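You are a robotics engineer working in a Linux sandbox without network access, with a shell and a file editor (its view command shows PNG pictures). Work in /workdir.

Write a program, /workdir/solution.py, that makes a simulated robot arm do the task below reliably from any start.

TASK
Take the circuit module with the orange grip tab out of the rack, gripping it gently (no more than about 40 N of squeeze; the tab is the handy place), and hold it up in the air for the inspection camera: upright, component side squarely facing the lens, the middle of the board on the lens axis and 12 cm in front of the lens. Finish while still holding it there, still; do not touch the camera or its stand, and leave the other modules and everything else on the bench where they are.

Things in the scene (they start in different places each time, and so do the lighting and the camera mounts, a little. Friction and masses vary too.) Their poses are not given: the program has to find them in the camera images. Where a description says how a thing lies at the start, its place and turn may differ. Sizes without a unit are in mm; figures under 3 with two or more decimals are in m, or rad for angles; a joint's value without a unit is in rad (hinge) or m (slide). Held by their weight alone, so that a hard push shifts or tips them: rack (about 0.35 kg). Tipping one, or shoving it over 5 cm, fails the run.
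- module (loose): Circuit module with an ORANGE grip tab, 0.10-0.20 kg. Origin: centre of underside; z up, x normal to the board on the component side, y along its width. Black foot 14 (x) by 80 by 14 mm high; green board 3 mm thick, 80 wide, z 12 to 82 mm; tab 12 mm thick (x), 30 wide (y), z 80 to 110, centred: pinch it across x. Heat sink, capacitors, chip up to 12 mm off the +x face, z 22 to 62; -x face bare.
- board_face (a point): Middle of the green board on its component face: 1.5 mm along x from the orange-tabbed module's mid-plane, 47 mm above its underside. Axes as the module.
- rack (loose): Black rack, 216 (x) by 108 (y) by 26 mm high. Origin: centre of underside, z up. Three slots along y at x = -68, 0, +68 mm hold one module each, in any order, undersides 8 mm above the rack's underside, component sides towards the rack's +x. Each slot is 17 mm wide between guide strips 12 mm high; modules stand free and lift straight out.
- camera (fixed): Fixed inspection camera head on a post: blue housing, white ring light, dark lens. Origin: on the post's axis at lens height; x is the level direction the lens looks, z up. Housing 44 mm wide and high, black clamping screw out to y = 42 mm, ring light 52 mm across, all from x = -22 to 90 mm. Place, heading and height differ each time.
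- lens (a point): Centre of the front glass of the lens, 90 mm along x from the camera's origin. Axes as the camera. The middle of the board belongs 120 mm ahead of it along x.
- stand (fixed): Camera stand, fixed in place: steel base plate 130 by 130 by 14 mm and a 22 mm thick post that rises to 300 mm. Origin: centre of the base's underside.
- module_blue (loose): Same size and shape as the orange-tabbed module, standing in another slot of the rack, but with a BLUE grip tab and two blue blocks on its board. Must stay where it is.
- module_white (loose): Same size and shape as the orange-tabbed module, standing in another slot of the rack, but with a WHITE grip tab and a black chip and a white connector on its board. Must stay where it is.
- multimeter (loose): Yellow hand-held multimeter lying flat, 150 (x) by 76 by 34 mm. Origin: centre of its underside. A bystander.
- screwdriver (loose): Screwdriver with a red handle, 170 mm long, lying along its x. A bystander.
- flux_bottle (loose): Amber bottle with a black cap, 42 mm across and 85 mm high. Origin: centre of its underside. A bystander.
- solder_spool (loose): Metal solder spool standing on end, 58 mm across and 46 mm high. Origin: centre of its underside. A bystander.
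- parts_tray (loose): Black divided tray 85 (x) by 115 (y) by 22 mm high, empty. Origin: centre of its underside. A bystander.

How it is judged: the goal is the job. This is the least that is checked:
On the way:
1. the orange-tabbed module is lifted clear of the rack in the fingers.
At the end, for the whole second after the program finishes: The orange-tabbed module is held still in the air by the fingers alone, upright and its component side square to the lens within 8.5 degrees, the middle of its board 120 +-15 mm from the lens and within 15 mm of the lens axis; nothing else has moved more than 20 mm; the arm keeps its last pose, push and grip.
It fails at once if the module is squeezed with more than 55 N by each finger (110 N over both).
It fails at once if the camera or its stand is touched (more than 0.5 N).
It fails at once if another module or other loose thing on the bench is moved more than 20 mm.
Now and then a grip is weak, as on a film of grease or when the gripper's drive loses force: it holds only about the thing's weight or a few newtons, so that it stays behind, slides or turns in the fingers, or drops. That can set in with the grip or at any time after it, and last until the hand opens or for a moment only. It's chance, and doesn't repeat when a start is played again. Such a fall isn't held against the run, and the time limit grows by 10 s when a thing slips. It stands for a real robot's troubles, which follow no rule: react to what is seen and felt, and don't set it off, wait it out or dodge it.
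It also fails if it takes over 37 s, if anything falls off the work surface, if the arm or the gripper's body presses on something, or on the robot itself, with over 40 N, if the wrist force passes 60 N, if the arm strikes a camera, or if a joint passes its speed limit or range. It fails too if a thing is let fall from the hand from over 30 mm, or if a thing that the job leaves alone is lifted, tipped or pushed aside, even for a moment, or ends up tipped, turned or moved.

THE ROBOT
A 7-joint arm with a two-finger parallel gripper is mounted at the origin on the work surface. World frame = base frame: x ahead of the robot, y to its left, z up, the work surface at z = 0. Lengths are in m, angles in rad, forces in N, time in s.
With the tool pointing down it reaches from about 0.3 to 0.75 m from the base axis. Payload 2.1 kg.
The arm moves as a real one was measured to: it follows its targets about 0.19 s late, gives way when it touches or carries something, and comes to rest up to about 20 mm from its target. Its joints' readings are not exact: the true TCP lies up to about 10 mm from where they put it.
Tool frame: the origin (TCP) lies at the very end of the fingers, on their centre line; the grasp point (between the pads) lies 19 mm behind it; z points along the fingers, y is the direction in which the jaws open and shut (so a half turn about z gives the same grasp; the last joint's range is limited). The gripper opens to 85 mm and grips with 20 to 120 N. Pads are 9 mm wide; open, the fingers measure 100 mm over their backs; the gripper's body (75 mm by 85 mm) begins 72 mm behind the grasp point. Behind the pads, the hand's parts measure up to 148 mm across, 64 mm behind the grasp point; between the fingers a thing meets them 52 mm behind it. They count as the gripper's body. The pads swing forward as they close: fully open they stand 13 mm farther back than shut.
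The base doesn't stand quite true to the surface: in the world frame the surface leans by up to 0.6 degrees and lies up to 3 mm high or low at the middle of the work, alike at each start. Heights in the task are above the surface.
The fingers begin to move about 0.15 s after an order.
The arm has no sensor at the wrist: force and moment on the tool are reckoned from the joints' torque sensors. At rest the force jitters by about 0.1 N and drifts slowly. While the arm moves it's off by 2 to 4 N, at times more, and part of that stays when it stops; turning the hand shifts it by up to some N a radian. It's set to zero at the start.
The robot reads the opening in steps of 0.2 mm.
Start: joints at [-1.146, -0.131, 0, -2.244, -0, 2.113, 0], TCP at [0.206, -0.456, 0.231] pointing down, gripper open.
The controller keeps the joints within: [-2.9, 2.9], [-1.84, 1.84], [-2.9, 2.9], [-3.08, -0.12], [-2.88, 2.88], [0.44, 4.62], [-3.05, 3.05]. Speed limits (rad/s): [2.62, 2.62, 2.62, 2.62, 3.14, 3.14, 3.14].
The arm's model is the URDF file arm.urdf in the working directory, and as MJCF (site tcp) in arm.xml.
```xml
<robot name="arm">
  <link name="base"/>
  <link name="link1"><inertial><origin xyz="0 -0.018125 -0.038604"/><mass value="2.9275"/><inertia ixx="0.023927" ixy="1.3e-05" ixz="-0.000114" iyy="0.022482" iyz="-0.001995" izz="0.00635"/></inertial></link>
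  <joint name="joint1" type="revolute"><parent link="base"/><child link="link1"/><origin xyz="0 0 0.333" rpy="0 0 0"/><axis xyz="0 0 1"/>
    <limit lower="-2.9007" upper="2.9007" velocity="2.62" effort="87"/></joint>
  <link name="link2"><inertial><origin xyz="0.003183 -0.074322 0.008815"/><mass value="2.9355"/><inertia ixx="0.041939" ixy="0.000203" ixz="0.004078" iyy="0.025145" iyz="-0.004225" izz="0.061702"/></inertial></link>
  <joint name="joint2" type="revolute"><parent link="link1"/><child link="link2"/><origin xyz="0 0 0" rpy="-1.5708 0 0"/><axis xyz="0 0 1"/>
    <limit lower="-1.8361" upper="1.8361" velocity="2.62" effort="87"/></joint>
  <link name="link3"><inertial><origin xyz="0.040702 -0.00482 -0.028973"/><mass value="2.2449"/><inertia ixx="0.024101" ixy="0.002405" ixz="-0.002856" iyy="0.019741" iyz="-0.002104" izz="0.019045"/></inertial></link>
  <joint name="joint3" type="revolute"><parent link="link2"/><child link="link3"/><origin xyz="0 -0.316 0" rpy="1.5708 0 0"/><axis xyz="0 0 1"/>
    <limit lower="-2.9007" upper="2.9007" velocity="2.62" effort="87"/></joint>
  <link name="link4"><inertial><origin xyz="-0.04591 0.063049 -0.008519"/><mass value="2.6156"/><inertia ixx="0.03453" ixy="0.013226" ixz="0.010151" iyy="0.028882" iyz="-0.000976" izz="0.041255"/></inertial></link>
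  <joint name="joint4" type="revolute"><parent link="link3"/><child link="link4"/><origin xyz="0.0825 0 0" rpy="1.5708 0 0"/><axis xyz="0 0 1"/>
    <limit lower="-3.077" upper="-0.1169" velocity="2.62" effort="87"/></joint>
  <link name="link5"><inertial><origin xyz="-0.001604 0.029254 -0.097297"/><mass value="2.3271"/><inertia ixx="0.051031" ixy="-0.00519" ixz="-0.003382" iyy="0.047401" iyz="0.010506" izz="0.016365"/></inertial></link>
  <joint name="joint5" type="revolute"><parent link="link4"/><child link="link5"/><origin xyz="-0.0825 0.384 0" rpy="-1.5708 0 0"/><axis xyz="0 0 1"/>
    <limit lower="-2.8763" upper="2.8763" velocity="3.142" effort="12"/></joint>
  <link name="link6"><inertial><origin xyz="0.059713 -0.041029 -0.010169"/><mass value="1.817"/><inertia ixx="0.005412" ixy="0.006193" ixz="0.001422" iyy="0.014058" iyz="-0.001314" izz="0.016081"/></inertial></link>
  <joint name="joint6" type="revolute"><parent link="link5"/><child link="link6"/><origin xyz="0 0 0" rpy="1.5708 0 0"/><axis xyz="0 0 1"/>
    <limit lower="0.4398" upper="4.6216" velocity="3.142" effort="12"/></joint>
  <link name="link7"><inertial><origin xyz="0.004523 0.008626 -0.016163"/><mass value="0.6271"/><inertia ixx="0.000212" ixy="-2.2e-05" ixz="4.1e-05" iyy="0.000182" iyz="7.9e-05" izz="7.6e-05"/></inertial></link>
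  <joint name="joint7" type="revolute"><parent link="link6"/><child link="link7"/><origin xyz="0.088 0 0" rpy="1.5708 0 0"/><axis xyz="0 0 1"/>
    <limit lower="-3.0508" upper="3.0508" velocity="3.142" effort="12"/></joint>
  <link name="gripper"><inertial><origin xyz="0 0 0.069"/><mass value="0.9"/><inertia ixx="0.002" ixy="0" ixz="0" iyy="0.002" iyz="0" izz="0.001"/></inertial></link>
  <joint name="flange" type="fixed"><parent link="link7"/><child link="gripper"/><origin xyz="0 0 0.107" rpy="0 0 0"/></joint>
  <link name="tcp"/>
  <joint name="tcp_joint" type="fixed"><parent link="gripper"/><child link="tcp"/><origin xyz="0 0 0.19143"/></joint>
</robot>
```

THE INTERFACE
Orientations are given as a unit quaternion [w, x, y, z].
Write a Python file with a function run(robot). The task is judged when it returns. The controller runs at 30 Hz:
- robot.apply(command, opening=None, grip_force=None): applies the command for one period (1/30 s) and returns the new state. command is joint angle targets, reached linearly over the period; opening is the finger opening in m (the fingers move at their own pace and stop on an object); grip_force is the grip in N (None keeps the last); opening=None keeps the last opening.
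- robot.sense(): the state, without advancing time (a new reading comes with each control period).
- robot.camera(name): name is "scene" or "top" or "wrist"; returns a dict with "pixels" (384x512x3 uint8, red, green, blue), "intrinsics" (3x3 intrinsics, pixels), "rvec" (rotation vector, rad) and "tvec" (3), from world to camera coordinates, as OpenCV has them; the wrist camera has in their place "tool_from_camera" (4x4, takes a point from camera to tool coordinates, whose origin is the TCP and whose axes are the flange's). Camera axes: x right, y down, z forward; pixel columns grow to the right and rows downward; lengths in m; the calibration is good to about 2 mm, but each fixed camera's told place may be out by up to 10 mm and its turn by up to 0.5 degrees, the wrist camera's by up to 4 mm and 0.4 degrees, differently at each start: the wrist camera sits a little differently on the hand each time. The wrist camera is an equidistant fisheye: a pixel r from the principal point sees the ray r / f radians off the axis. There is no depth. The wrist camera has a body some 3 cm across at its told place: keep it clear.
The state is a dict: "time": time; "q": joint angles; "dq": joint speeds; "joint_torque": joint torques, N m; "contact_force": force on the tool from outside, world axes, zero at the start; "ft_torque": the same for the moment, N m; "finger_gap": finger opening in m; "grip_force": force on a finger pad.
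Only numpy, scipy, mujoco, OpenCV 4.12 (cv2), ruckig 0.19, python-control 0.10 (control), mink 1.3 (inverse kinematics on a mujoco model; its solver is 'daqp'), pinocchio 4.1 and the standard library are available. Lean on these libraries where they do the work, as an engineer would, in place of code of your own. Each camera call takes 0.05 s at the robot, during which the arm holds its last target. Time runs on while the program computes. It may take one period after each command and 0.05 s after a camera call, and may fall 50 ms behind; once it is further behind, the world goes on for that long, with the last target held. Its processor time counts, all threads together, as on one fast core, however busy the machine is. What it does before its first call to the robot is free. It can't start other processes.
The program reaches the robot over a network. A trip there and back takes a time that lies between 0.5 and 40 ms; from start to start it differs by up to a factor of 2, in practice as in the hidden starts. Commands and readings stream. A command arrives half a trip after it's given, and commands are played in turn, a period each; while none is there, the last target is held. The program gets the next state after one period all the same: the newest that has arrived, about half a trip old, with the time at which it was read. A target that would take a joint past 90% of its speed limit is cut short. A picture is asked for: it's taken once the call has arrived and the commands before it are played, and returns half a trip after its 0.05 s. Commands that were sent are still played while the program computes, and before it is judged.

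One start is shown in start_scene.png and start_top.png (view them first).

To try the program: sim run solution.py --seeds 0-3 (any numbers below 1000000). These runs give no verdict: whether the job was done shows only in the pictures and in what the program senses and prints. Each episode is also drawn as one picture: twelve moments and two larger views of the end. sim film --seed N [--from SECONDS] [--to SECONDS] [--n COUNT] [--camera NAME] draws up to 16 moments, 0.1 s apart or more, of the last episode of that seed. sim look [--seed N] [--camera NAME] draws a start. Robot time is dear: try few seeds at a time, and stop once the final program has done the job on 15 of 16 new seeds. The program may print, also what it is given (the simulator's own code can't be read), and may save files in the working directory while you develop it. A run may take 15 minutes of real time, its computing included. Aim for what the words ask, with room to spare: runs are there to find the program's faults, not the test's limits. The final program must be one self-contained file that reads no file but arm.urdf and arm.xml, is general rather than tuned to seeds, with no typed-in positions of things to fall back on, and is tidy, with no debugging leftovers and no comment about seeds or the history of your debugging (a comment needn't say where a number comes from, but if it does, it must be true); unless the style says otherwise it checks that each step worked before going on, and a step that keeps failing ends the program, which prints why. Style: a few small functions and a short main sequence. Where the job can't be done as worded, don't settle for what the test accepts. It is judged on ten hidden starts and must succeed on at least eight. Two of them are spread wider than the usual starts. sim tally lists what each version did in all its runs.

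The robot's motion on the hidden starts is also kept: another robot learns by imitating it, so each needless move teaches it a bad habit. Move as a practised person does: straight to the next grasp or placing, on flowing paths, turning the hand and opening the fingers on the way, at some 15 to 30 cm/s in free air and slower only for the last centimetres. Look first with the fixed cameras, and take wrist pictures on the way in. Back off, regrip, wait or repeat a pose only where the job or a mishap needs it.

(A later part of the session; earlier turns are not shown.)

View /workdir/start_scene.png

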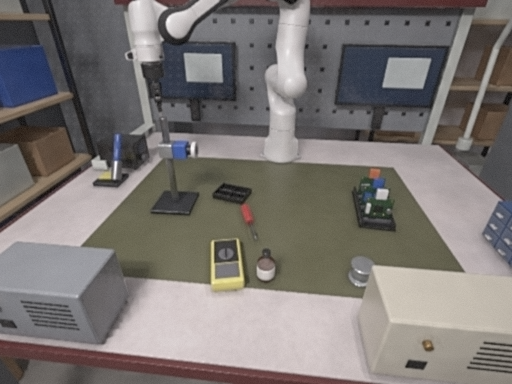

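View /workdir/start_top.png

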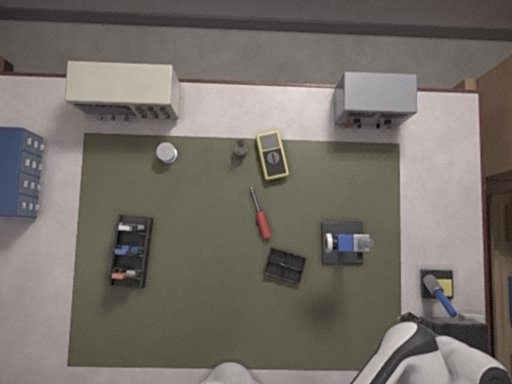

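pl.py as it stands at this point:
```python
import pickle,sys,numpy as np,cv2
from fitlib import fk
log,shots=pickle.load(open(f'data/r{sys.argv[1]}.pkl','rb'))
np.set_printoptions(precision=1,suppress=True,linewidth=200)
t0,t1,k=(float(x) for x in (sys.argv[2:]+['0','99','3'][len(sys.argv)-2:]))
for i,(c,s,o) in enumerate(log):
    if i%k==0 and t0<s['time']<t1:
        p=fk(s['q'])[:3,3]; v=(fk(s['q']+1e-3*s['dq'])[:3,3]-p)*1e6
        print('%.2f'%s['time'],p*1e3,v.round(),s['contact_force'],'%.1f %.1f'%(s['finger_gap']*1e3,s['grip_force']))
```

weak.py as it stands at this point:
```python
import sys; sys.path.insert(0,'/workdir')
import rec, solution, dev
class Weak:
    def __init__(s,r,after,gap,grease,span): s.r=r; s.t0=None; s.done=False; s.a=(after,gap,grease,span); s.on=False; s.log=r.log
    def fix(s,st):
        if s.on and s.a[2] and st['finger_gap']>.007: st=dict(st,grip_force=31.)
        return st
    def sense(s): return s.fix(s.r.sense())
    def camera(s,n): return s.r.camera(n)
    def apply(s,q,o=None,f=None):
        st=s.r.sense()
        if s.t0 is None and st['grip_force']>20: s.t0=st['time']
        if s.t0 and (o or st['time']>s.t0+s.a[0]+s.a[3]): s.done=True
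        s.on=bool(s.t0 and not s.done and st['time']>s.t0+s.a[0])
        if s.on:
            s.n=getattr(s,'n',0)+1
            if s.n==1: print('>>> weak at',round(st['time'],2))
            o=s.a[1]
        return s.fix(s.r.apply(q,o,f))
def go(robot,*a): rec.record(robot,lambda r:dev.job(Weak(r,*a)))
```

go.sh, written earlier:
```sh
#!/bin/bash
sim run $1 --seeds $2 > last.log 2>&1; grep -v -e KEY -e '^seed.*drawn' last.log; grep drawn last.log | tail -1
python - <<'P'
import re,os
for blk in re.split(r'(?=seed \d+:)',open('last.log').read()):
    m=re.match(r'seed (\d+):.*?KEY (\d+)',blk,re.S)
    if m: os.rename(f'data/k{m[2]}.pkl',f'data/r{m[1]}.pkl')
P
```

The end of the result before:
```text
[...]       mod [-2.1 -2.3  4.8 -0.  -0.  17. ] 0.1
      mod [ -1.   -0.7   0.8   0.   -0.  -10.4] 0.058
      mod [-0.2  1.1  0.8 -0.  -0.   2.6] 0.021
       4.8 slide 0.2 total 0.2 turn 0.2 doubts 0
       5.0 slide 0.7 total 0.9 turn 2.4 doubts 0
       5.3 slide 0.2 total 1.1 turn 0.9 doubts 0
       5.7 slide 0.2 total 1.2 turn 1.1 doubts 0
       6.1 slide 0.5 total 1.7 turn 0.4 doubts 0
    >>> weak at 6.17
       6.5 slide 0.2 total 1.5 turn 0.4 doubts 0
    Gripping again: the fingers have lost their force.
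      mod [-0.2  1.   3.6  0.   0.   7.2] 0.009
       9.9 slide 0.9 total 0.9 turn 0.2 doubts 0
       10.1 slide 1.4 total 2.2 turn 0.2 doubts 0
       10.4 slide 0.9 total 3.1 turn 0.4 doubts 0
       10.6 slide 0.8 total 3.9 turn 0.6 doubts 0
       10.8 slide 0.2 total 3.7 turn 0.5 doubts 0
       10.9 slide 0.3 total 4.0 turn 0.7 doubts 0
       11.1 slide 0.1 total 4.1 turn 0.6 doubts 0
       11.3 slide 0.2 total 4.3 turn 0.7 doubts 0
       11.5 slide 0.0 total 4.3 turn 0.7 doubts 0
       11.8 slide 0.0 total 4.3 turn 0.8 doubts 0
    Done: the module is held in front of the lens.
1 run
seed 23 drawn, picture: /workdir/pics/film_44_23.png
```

```bash
cd /workdir; python pl.py 22 5.4 9.3 3;  python pl.py 23 6.1 9.8 3
```

View /workdir/pics/film_44_23.png

```text
5.47 [618.  261.2 129.4] [  5.   1. 234.] [ 2.6  1.4 -3.1] 11.0 31.9
5.58 [618.3 261.3 152.3] [ -3.  -2. 222.] [ 2.4  1.  -3. ] 11.0 31.9
5.73 [617.3 260.9 185. ] [ -6.  -4. 193.] [ 3.1  1.4 -1.7] 11.8 2.8
5.83 [617.1 260.6 201.6] [  1.  -9. 138.] [ 2.4  1.8 -2.1] 11.8 2.9
5.93 [617.3 257.7 212.3] [  1. -52.  79.] [ 2.8  3.7 -1.8] 11.8 2.9
6.03 [617.9 249.8 217.9] [ 12. -97.  25.] [ 2.9  2.4 -0.1] 11.8 2.9
6.13 [618.3 241.3 218.4] [ -1. -65.  -4.] [ 3.   1.8 -1.2] 11.8 2.8
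6.23 [617.8 234.3 218.3] [ -7. -86.   3.] [ 2.5  3.1 -1.2] 11.8 2.8
6.33 [617.2 223.2 219. ] [  -5. -135.   10.] [ 3.5  3.9 -1.2] 11.8 2.8
6.43 [616.9 207.5 219.9] [  -2. -177.    9.] [ 2.1  3.  -0.7] 11.8 2.8
6.53 [616.8 188.8 220.5] [   1. -193.    2.] [ 2.6  2.1 -1. ] 11.8 2.8
6.63 [616.9 170.5 220.1] [   2. -169.  -11.] [ 3.2  1.7 -0.9] 11.8 2.8
6.73 [617.1 156.3 217.4] [   1. -111.  -45.] [3.2 1.9 0.1] 11.8 2.9
6.83 [616.9 148.5 210.5] [-10. -47. -94.] [4.3 0.5 0.5] 11.8 2.9
6.93 [615.9 146.1 198.4] [  -9.   -3. -150.] [2.6 1.3 1.5] 11.8 2.9
7.03 [615.4 146.  180.8] [  -1.    1. -199.] [2.1 1.4 0.3] 11.8 2.8
7.13 [615.6 146.  159.8] [   3.   -1. -216.] [ 2.6  1.8 -0.6] 11.8 2.8
7.23 [616.1 145.8 138.5] [   6.   -3. -209.] [ 2.6  0.8 -1.5] 11.8 2.8
7.33 [616.8 145.5 118.3] [   6.   -2. -193.] [2.2 0.7 1.5] 11.8 2.8
7.43 [617.3 145.3 100.9] [   2.   -1. -153.] [ 2.4  0.9 -2.2] 11.8 2.8
7.53 [617.4 145.3  88.8] [  0.  -1. -90.] [ 1.3  0.3 -0.3] 11.8 2.8
7.63 [617.4 145.3  82.8] [ -0.  -0. -31.] [ 2.3  2.3 -1.1] 11.8 2.8
7.73 [617.4 145.3  81.6] [3. 0. 1.] [ 1.6  2.5 -0.8] 11.8 2.8
7.83 [617.5 145.3  81.6] [-2. -0. -3.] [ 2.2  2.5 -0.3] 11.8 2.8
7.93 [617.2 145.2  80.9] [ -4.  -0. -12.] [2.  2.5 0.3] 11.8 2.8
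8.03 [617.  145.2  79.6] [ 2.  0. -9.] [2.1 1.7 1.2] 13.3 0.0
8.13 [617.5 145.2  79.5] [ 6. -0.  0.] [2.1 1.5 1.8] 27.8 0.0
8.23 [617.7 145.2  79.5] [-0. -1. -1.] [1.9 1.3 1.5] 42.9 0.0
8.33 [617.8 145.2  79.6] [ 0. -0.  0.] [2.3 1.5 1.5] 49.9 0.0
8.54 [617.8 145.1  79.5] [1. 0. 1.] [1.8 1.2 1.2] 49.9 0.0
8.64 [617.8 145.1  79.6] [ 0. -1.  1.] [1.9 1.3 1.1] 49.9 0.0
8.74 [617.8 145.1  79.6] [0. 0. 1.] [1.3 1.5 1. ] 49.9 0.0
8.84 [617.9 145.1  79.8] [ 1. -1.  3.] [1.1 1.  1.4] 49.9 0.0
8.94 [617.9 145.2  80.1] [-2. -1.  1.] [1.3 1.7 1.2] 39.0 0.0
9.04 [617.7 145.1  80.2] [-3. -0. -0.] [2.  1.2 1.1] 24.2 0.0
9.14 [617.4 145.   80.3] [-2. -2.  9.] [2.5 2.1 0.3] 11.0 31.3
9.29 [616.9 144.9  80.3] [-1. -0.  1.] [3.3 1.5 0.3] 11.0 31.5
6.13 [554.8  27.5 235.2] [ -19. -264.   23.] [-8.2  2.4 -1.8] 10.9 31.4
6.23 [553.1   1.4 237.4] [ -14. -270.   22.] [-6.9  6.5 -1.3] 10.9 31.4
6.33 [551.5 -26.1 239.3] [ -21. -281.   14.] [-6.3  6.3 -1.2] 11.7 11.1
6.48 [547.4 -69.2 241.6] [ -32. -303.   25.] [-5.1  6.9 -2.8] 12.0 1.1
6.58 [544.4 -97.5 244.7] [ -23. -271.   38.] [-4.7  6.2 -2.6] 12.0 1.1
6.68 [ 542.9 -123.2  248.5] [  -8. -237.   34.] [-4.3  3.8 -1.2] 12.0 1.1
6.78 [ 542.  -142.4  250.3] [ -14. -132.   -4.] [-5.2  2.5 -0.6] 12.0 1.2
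6.88 [ 538.5 -149.3  247.2] [-42. -19. -61.] [-3.6  4.1  0.6] 12.0 1.2
6.98 [ 534.5 -149.6  237. ] [ -42.    6. -136.] [-2.8  3.9 -1.1] 12.0 1.1
7.08 [ 531.6 -149.9  221.3] [ -11.  -13. -176.] [-4.6  4.3  0.7] 12.0 1.1
7.18 [ 531.8 -151.8  202.3] [   7.  -21. -202.] [-4.   4.6 -0.1] 12.0 1.1
7.28 [ 532.5 -153.5  181.9] [   6.  -11. -204.] [-2.7  4.5 -1.1] 12.0 1.1
7.38 [ 533.  -153.8  161.8] [   3.    3. -199.] [-2.9  4.5  0. ] 12.0 1.1
7.48 [ 533.2 -153.3  142.1] [   1.    7. -197.] [-3.   4.6 -0. ] 12.0 1.1
7.58 [ 533.2 -152.7  122.7] [  -1.    3. -187.] [-4.   5.4 -0.6] 12.0 1.1
7.68 [ 533.1 -152.7  105.6] [  -1.   -1. -151.] [-3.1  4.1  0.4] 12.0 1.1
7.78 [ 533.1 -152.9   93.4] [  1.  -3. -90.] [-3.5  4.4 -1.9] 12.0 1.1
7.88 [ 533.2 -153.2   87.3] [  2.  -4. -33.] [-3.6  5.2 -0.2] 12.0 1.1
7.98 [ 533.4 -153.4   85.9] [ 1. -1. -2.] [-4.4  4.8 -0.2] 12.0 1.1
8.08 [ 533.4 -153.5   85.7] [-3.  1. -5.] [-4.   4.4 -0.1] 12.0 1.1
8.18 [ 533.  -153.4   84.6] [ -5.   1. -15.] [-4.4  4.4  0.1] 12.0 1.1
8.28 [ 532.6 -153.3   83.2] [ 3. -1. -9.] [-3.1  3.4  1.2] 13.3 0.0
8.38 [ 533.2 -153.5   83.1] [ 6. -2.  0.] [-3.2  3.7  1. ] 27.8 0.0
8.48 [ 533.4 -153.6   83.2] [ 1. -1.  1.] [-3.2  4.3  0.8] 42.9 0.0
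8.58 [ 533.4 -153.7   83.2] [ 0. -1.  0.] [-2.8  4.6  0.7] 49.9 0.0
8.79 [ 533.4 -153.7   83.2] [ 0.  0. -0.] [-3.   4.8  0.7] 49.9 0.0
8.89 [ 533.5 -153.6   84. ] [-3.  3. 32.] [-2.6  3.8 -0.9] 49.9 0.0
8.99 [ 532.8 -152.9   89.8] [-8.  8. 70.] [-3.7  4.6 -1.1] 49.9 0.0
9.09 [ 531.8 -152.3   95.2] [-9.  4. 32.] [-2.5  4.2 -0.7] 49.9 0.0
9.19 [ 530.9 -152.    96.5] [-10.   3.  -1.] [-3.5  4.2 -2.1] 49.9 0.0
9.29 [ 529.7 -151.7   95.8] [-12.   4. -10.] [-3.   4.1 -0.5] 48.6 0.0
9.39 [ 528.7 -151.4   95. ] [-6.  2. -5.] [-2.8  3.9  0. ] 34.1 0.0
9.49 [ 528.5 -151.3   94.8] [ 0. -1.  0.] [-2.9  3.4  0.1] 19.0 0.0
9.64 [ 528.5 -151.3   95.1] [-6.  2. -4.] [-3.6  3.1 -1.4] 10.6 31.1
9.74 [ 528.4 -151.2   95.1] [-0.  0.  3.] [-3.8  3.4 -1.7] 10.6 31.1
```

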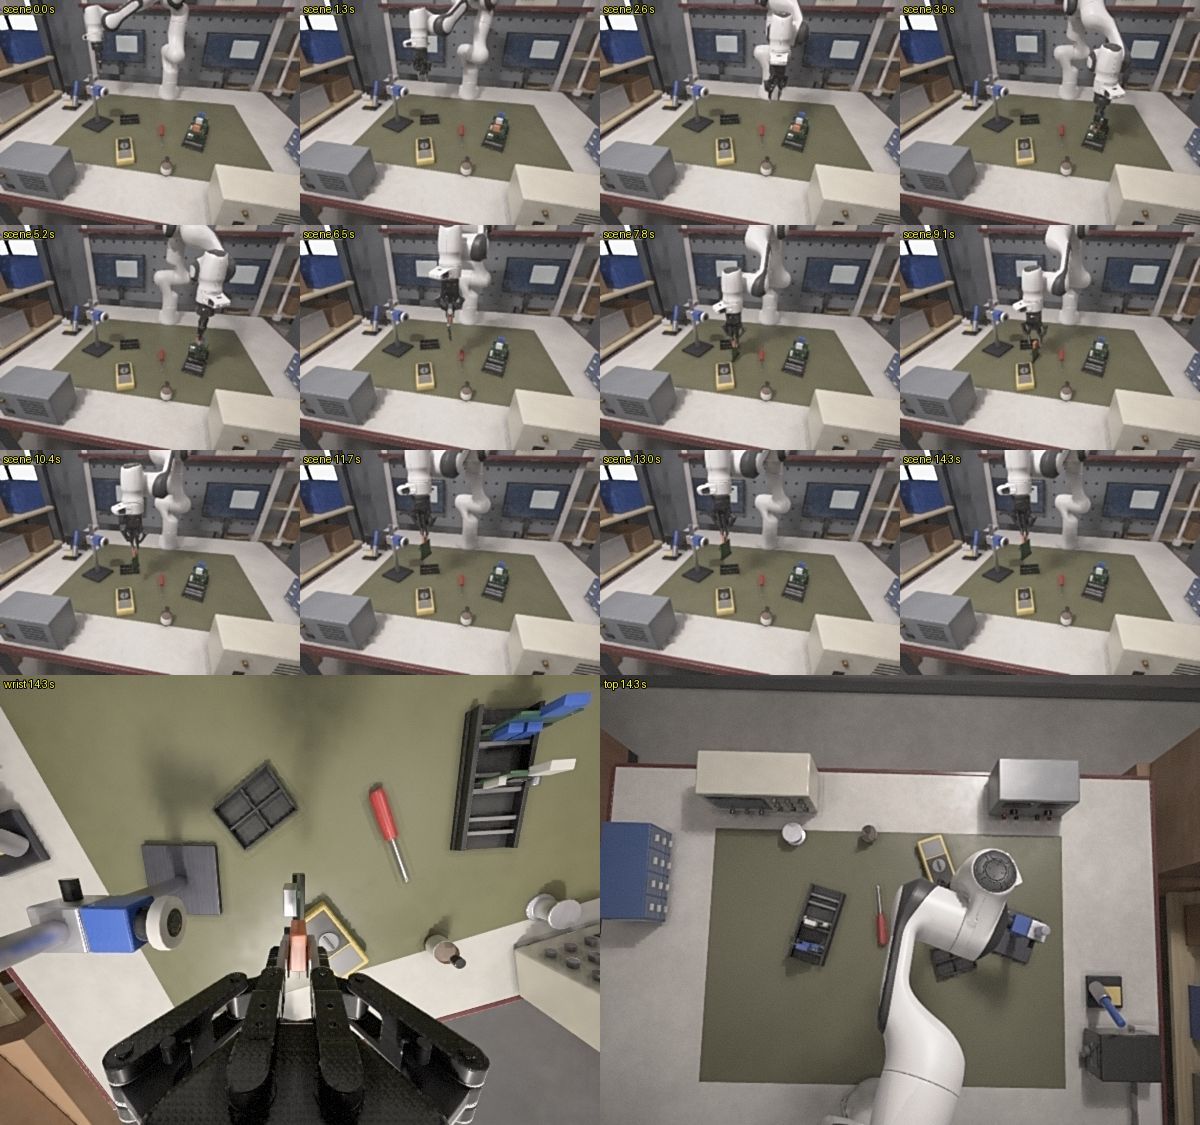

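```bash
cd /workdir; mk(){ echo "import sys; sys.path.insert(0,'/workdir')
import weak
def run(robot): weak.go(robot,$2)" > w_$1.py; }
mk a "0.0,.0125,True,99"; mk b "0.4,.0125,False,99"; mk c "1.3,.0125,False,99"; mk d "2.3,.0125,True,99"
f(){ grep -v -e head -e slide -e printed; }
./go.sh w_a.py 24 | f;  ./go.sh w_b.py 25,26 | f; ./go.sh w_c.py 27,28 | f; ./go.sh w_d.py 29 | f
cat > fin.py <<'E'
import pickle,sys,numpy as np,cv2
ims=[]
for r in sys.argv[1:]:
    sh=pickle.load(open(f'data/r{r}.pkl','rb'))[1]; ims.append(np.vstack([sh[k][1]['pixels'][:,:,::-1] for k in(-3,-1)]))
while len(ims)%3: ims.append(ims[0]*0)
cv2.imwrite('pics/z.png',np.vstack([np.hstack(ims[i:i+3]) for i in range(0,len(ims),3)]))
E
python fin.py 24 25 26 27 28 29
```

View /workdir/pics/z.png

```text
seed 24: ran (11.52 s, 0.17 s of it while the program computed)
  peaks (forces smoothed over 0.04 s; joint_speed as a share of its limit): {'wrist_N': 39.29, 'joint_speed': 0.49}
      mod [ 16.6 -13.2  -0.2  -0.   -0.  -31.5] 0.119
      mod [-0.4 -2.3 -1.2 -0.  -0.  -3.9] 0.1
      mod [-1.1 -2.1  4.6 -0.   0.  10.7] 0.06
    >>> weak at 4.68
    Gripping again: the module is sliding out of the fingers.
      mod [ 1.5  1.2 -2.4  0.5  0.   1.6] 0.139
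      mod [-2.8 -1.3  0.8 -1.3 -0.1 -4.2] 0.112
      mod [-1.7 -2.   1.3  2.3  0.2  7.4] 0.054
      mod [-0.8  0.4  2.8  2.4  0.2  7.6] 0.05
    Stopped: the hand has run into something.
1 run
seed 24 drawn, picture: /workdir/pics/film_45_24.png
seed 25: ran (14.83 s, 0.29 s of it while the program computed)
  peaks (forces smoothed over 0.04 s; joint_speed as a share of its limit): {'wrist_N': 3.41, 'joint_speed': 0.58}
      mod [18.1  1.3  0.1 -0.  -0.  16.5] 0.12
      mod [-1.  -0.4  1.4 -0.  -0.  -3.7] 0.1
      mod [-1.2 -2.4  5.2 -0.   0.   1.3] 0.059
    >>> weak at 5.09
    Gripping again: the fingers have lost their force.
      mod None 0.125
      mod None 0.103
      mod None 0.06
    Gripping again: the tab is not where it was expected.
    Stopped: the module has fallen over and cannot be pinched by its tab.
seed 26: ran (11.89 s, 0.23 s of it while the program computed)
  peaks (forces smoothed over 0.04 s; joint_speed as a share of its limit): {'wrist_N': 47.51, 'joint_speed': 0.7}
      mod [18.4 -1.7 -0.1 -0.  -0.  29.8] 0.12
      mod [-1.  -3.3  2.7 -0.  -0.   0.5] 0.099
      mod [ -3.1  -3.5   2.9   0.   -0.  -15.6] 0.059
      mod [-1.6  1.  -1.6  0.  -0.   4.5] 0.017
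    >>> weak at 5.42
    Gripping again: the module is sliding out of the fingers.
      mod [ 0.9  1.5 -3.6  2.9  0.7  9.4] 0.135
      mod [-1.3 -2.3  4.8 -3.1 -0.7 -9.9] 0.112
    Stopped: the hand has run into something.
2 run
seed 26 drawn, picture: /workdir/pics/film_47_26.png
seed 27: ran (12.43 s, 0.17 s of it while the program computed)
  peaks (forces smoothed over 0.04 s; joint_speed as a share of its limit): {'wrist_N': 3.33, 'joint_speed': 0.29}
      mod [  1.1  -1.2  -0.9  -0.   -0.  -13.9] 0.118
      mod [-1.2 -4.3  4.6  0.  -0.  -2.1] 0.1
      mod [-0.5  0.2  0.6  0.  -0.  -3.4] 0.059
      mod [-0.3  1.2 -1.9  0.  -0.   7.5] 0.021
    >>> weak at 6.12
    Gripping again: the fingers have lost their force.
    Stopped: the module has fallen over and cannot be pinched by its tab.
seed 28: ran (12.47 s, 0.21 s of it while the program computed)
  peaks (forces smoothed over 0.04 s; joint_speed as a share of its limit): {'wrist_N': 3.43, 'joint_speed': 0.31}
      mod [ 12.  -19.1  -1.5  -0.   -0.   -1.9] 0.122
      mod [-0.4 -0.4  1.1 -0.  -0.  -3.4] 0.101
      mod [-1.7 -1.7  4.7  0.   0.   8.1] 0.061
      mod [-0.6  1.9 -0.8 -0.  -0.  -1. ] 0.021
    >>> weak at 6.17
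    Gripping again: the fingers have lost their force.
    Stopped: the module has fallen over and cannot be pinched by its tab.
2 run
seed 28 drawn, picture: /workdir/pics/film_49_28.png
seed 29: ran (14.06 s, 0.21 s of it while the program computed)
  peaks (forces smoothed over 0.04 s; joint_speed as a share of its limit): {'wrist_N': 3.08, 'joint_speed': 0.36}
      mod [14.   1.7  1.2 -0.  -0.  -6.2] 0.119
      mod [-1.5 -3.6  1.7 -0.  -0.  31.7] 0.099
      mod [-2.7 -2.7  4.  -0.  -0.   5.7] 0.059
      mod [-0.8  0.3  1.8 -0.  -0.  -7.6] 0.022
    >>> weak at 7.39
    Gripping again: the module is sliding out of the fingers.
    Stopped: the module has fallen over and cannot be pinched by its tab.
1 run
seed 29 drawn, picture: /workdir/pics/film_50_29.png
```

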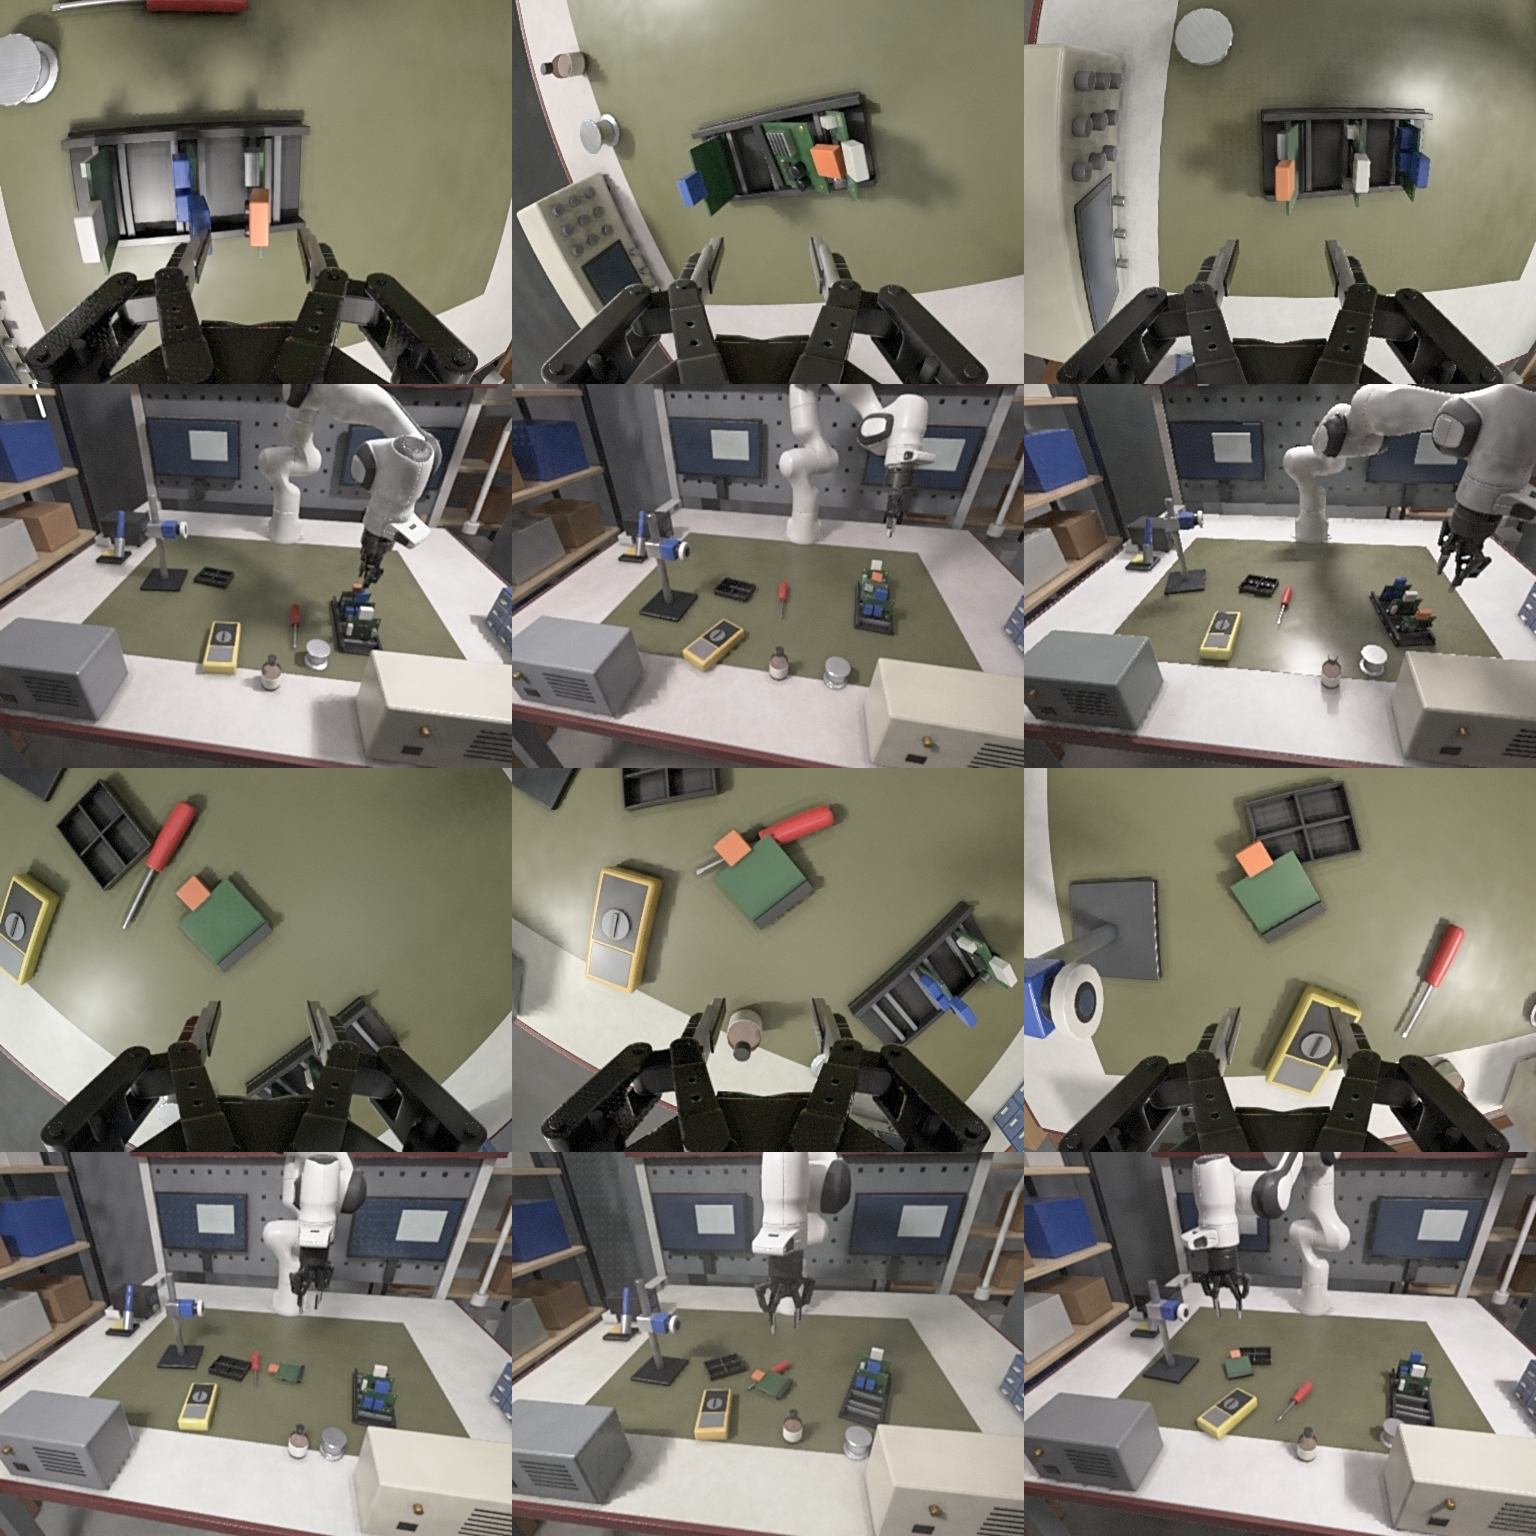

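```bash
cd /workdir; python pl.py 24 4.5 11 4; sim film --seed 24 --from 4.6 --to 9.6 --n 16 --camera wrist
```

View /workdir/pics/film_45_24.png

```text
4.56 [517.6 216.5  87.6] [-3.  1. -2.] [ 1.6 -2.9  0.4] 14.1 0.0
4.75 [517.8 216.6  87.7] [-1. -0. -0.] [ 1.4 -2.5  2.2] 11.0 31.5
4.93 [518.1 216.9  91.9] [ 1.  3. 76.] [ 2.5 -1.6 -1.7] 12.5 0.0
5.07 [518.3 217.3 107.4] [  1.   2. 173.] [ 2.6 -1.1 -3. ] 12.5 0.0
5.25 [518.6 217.4 145.6] [  2.   1. 212.] [ 3.1 -2.4 -1.2] 12.5 0.0
5.38 [518.2 217.2 160. ] [ -6.  -2. -16.] [ 3.2 -2.   0.8] 12.5 0.0
5.52 [515.8 216.2 146.2] [ -15.   -6. -155.] [ 2.8 -1.3  2.1] 12.5 0.0
5.65 [515.6 215.9 127.2] [  10.   -1. -120.] [ 3.2 -1.5  0.5] 12.5 0.0
5.78 [522.5 215.7 124.4] [ 21. -14.  -8.] [ 1.9 -1.1  4. ] 12.5 2.0
5.92 [523.1 216.  123.8] [-4.  5. -1.] [ 1.6 -1.7  9.2] 12.5 4.6
6.05 [522.9 216.  123.5] [ 3.  0. -1.] [ 2.1 -3.  12.9] 12.5 6.5
6.18 [523.1 216.1 123.3] [ 1. -1. -0.] [ 2.2 -4.  15.2] 12.5 7.6
6.32 [522.4 215.8 122.5] [-11.  -4. -15.] [ 2.9 -2.2 13.3] 23.4 6.7
6.45 [521.  215.6 119. ] [ -7.  -1. -36.] [ 3.6 -0.2 11.5] 43.4 5.7
6.58 [522.3 215.9 116.4] [ 7. -1. -1.] [ 5.8 -1.4 14.1] 50.1 6.6
6.78 [522.4 215.9 116.5] [-1. -1.  2.] [ 5.6 -1.5 12.9] 50.1 6.3
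6.91 [519.3 215.1 118.1] [-49.  -6.  19.] [ 5.8 -0.6  4.7] 50.1 3.1
7.04 [511.  213.3 122.2] [-55. -21.  52.] [ 3.1 -0.2 -1.5] 49.9 0.0
7.17 [510.3 213.1 137.8] [ 38.  16. 185.] [ 3.  -1.9 -3.6] 49.9 0.0
7.31 [516.1 215.5 167.6] [ 33.  13. 238.] [ 1.6 -1.3 -1.1] 49.9 0.0
7.44 [516.9 215.9 194.7] [-14.  -4. 156.] [ 2.9 -1.6 -0.3] 49.9 0.0
7.58 [514.7 215.  207.9] [-12.  -6.  47.] [ 2.8 -2.3 -0.2] 49.9 0.0
7.71 [514.4 214.8 210.8] [ 4.  2. 11.] [ 2.6 -2.  -1.7] 49.9 0.0
8.20 [516.5 215.5 216.8] [ -9.  -7. -18.] [ 1.6 -2.1 -0.3] 49.9 0.0
8.33 [519.7 215.5 209.6] [  60.   12. -111.] [-0.6 -1.3  2.7] 49.9 0.0
8.52 [540.2 218.6 172.8] [ 156.   13. -267.] [ 2.7 -1.1  1.2] 49.9 0.0
8.65 [553.8 218.6 138.9] [  34.  -11. -223.] [ 4.1 -0.2 -0.5] 49.9 0.0
8.84 [553.8 219.1 129.5] [-2.  1. -0.] [ 3.  -4.  18.5] 50.1 10.4
8.97 [553.1 218.9 128.4] [ 3.  0. -7.] [ 4.1 -1.7 29.6] 50.1 14.4
9.16 [552.5 218.8 127.5] [-6.  1.  0.] [ 4.6 -2.  39.6] 50.1 19.7
9.29 [552.2 218.8 127.4] [ 1. -1. -1.] [ 4.9 -1.7 39.3] 50.1 19.6
9.43 [552.3 218.8 127.4] [ 0. -0. -0.] [ 4.6 -1.8 39.4] 50.1 19.6
9.56 [552.3 218.8 127.4] [ 0.  0. -0.] [ 4.7 -1.9 39.4] 50.1 19.6
9.69 [552.3 218.8 127.4] [0. 0. 0.] [ 4.6 -1.8 39.4] 50.1 19.6
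9.82 [552.3 218.8 127.4] [ 0. -0.  0.] [ 4.4 -1.8 39.5] 50.1 19.6
9.96 [552.3 218.8 127.4] [ 0. -0.  0.] [ 4.6 -1.8 39.4] 50.1 19.6
picture: /workdir/pics/part_1_24.png
```

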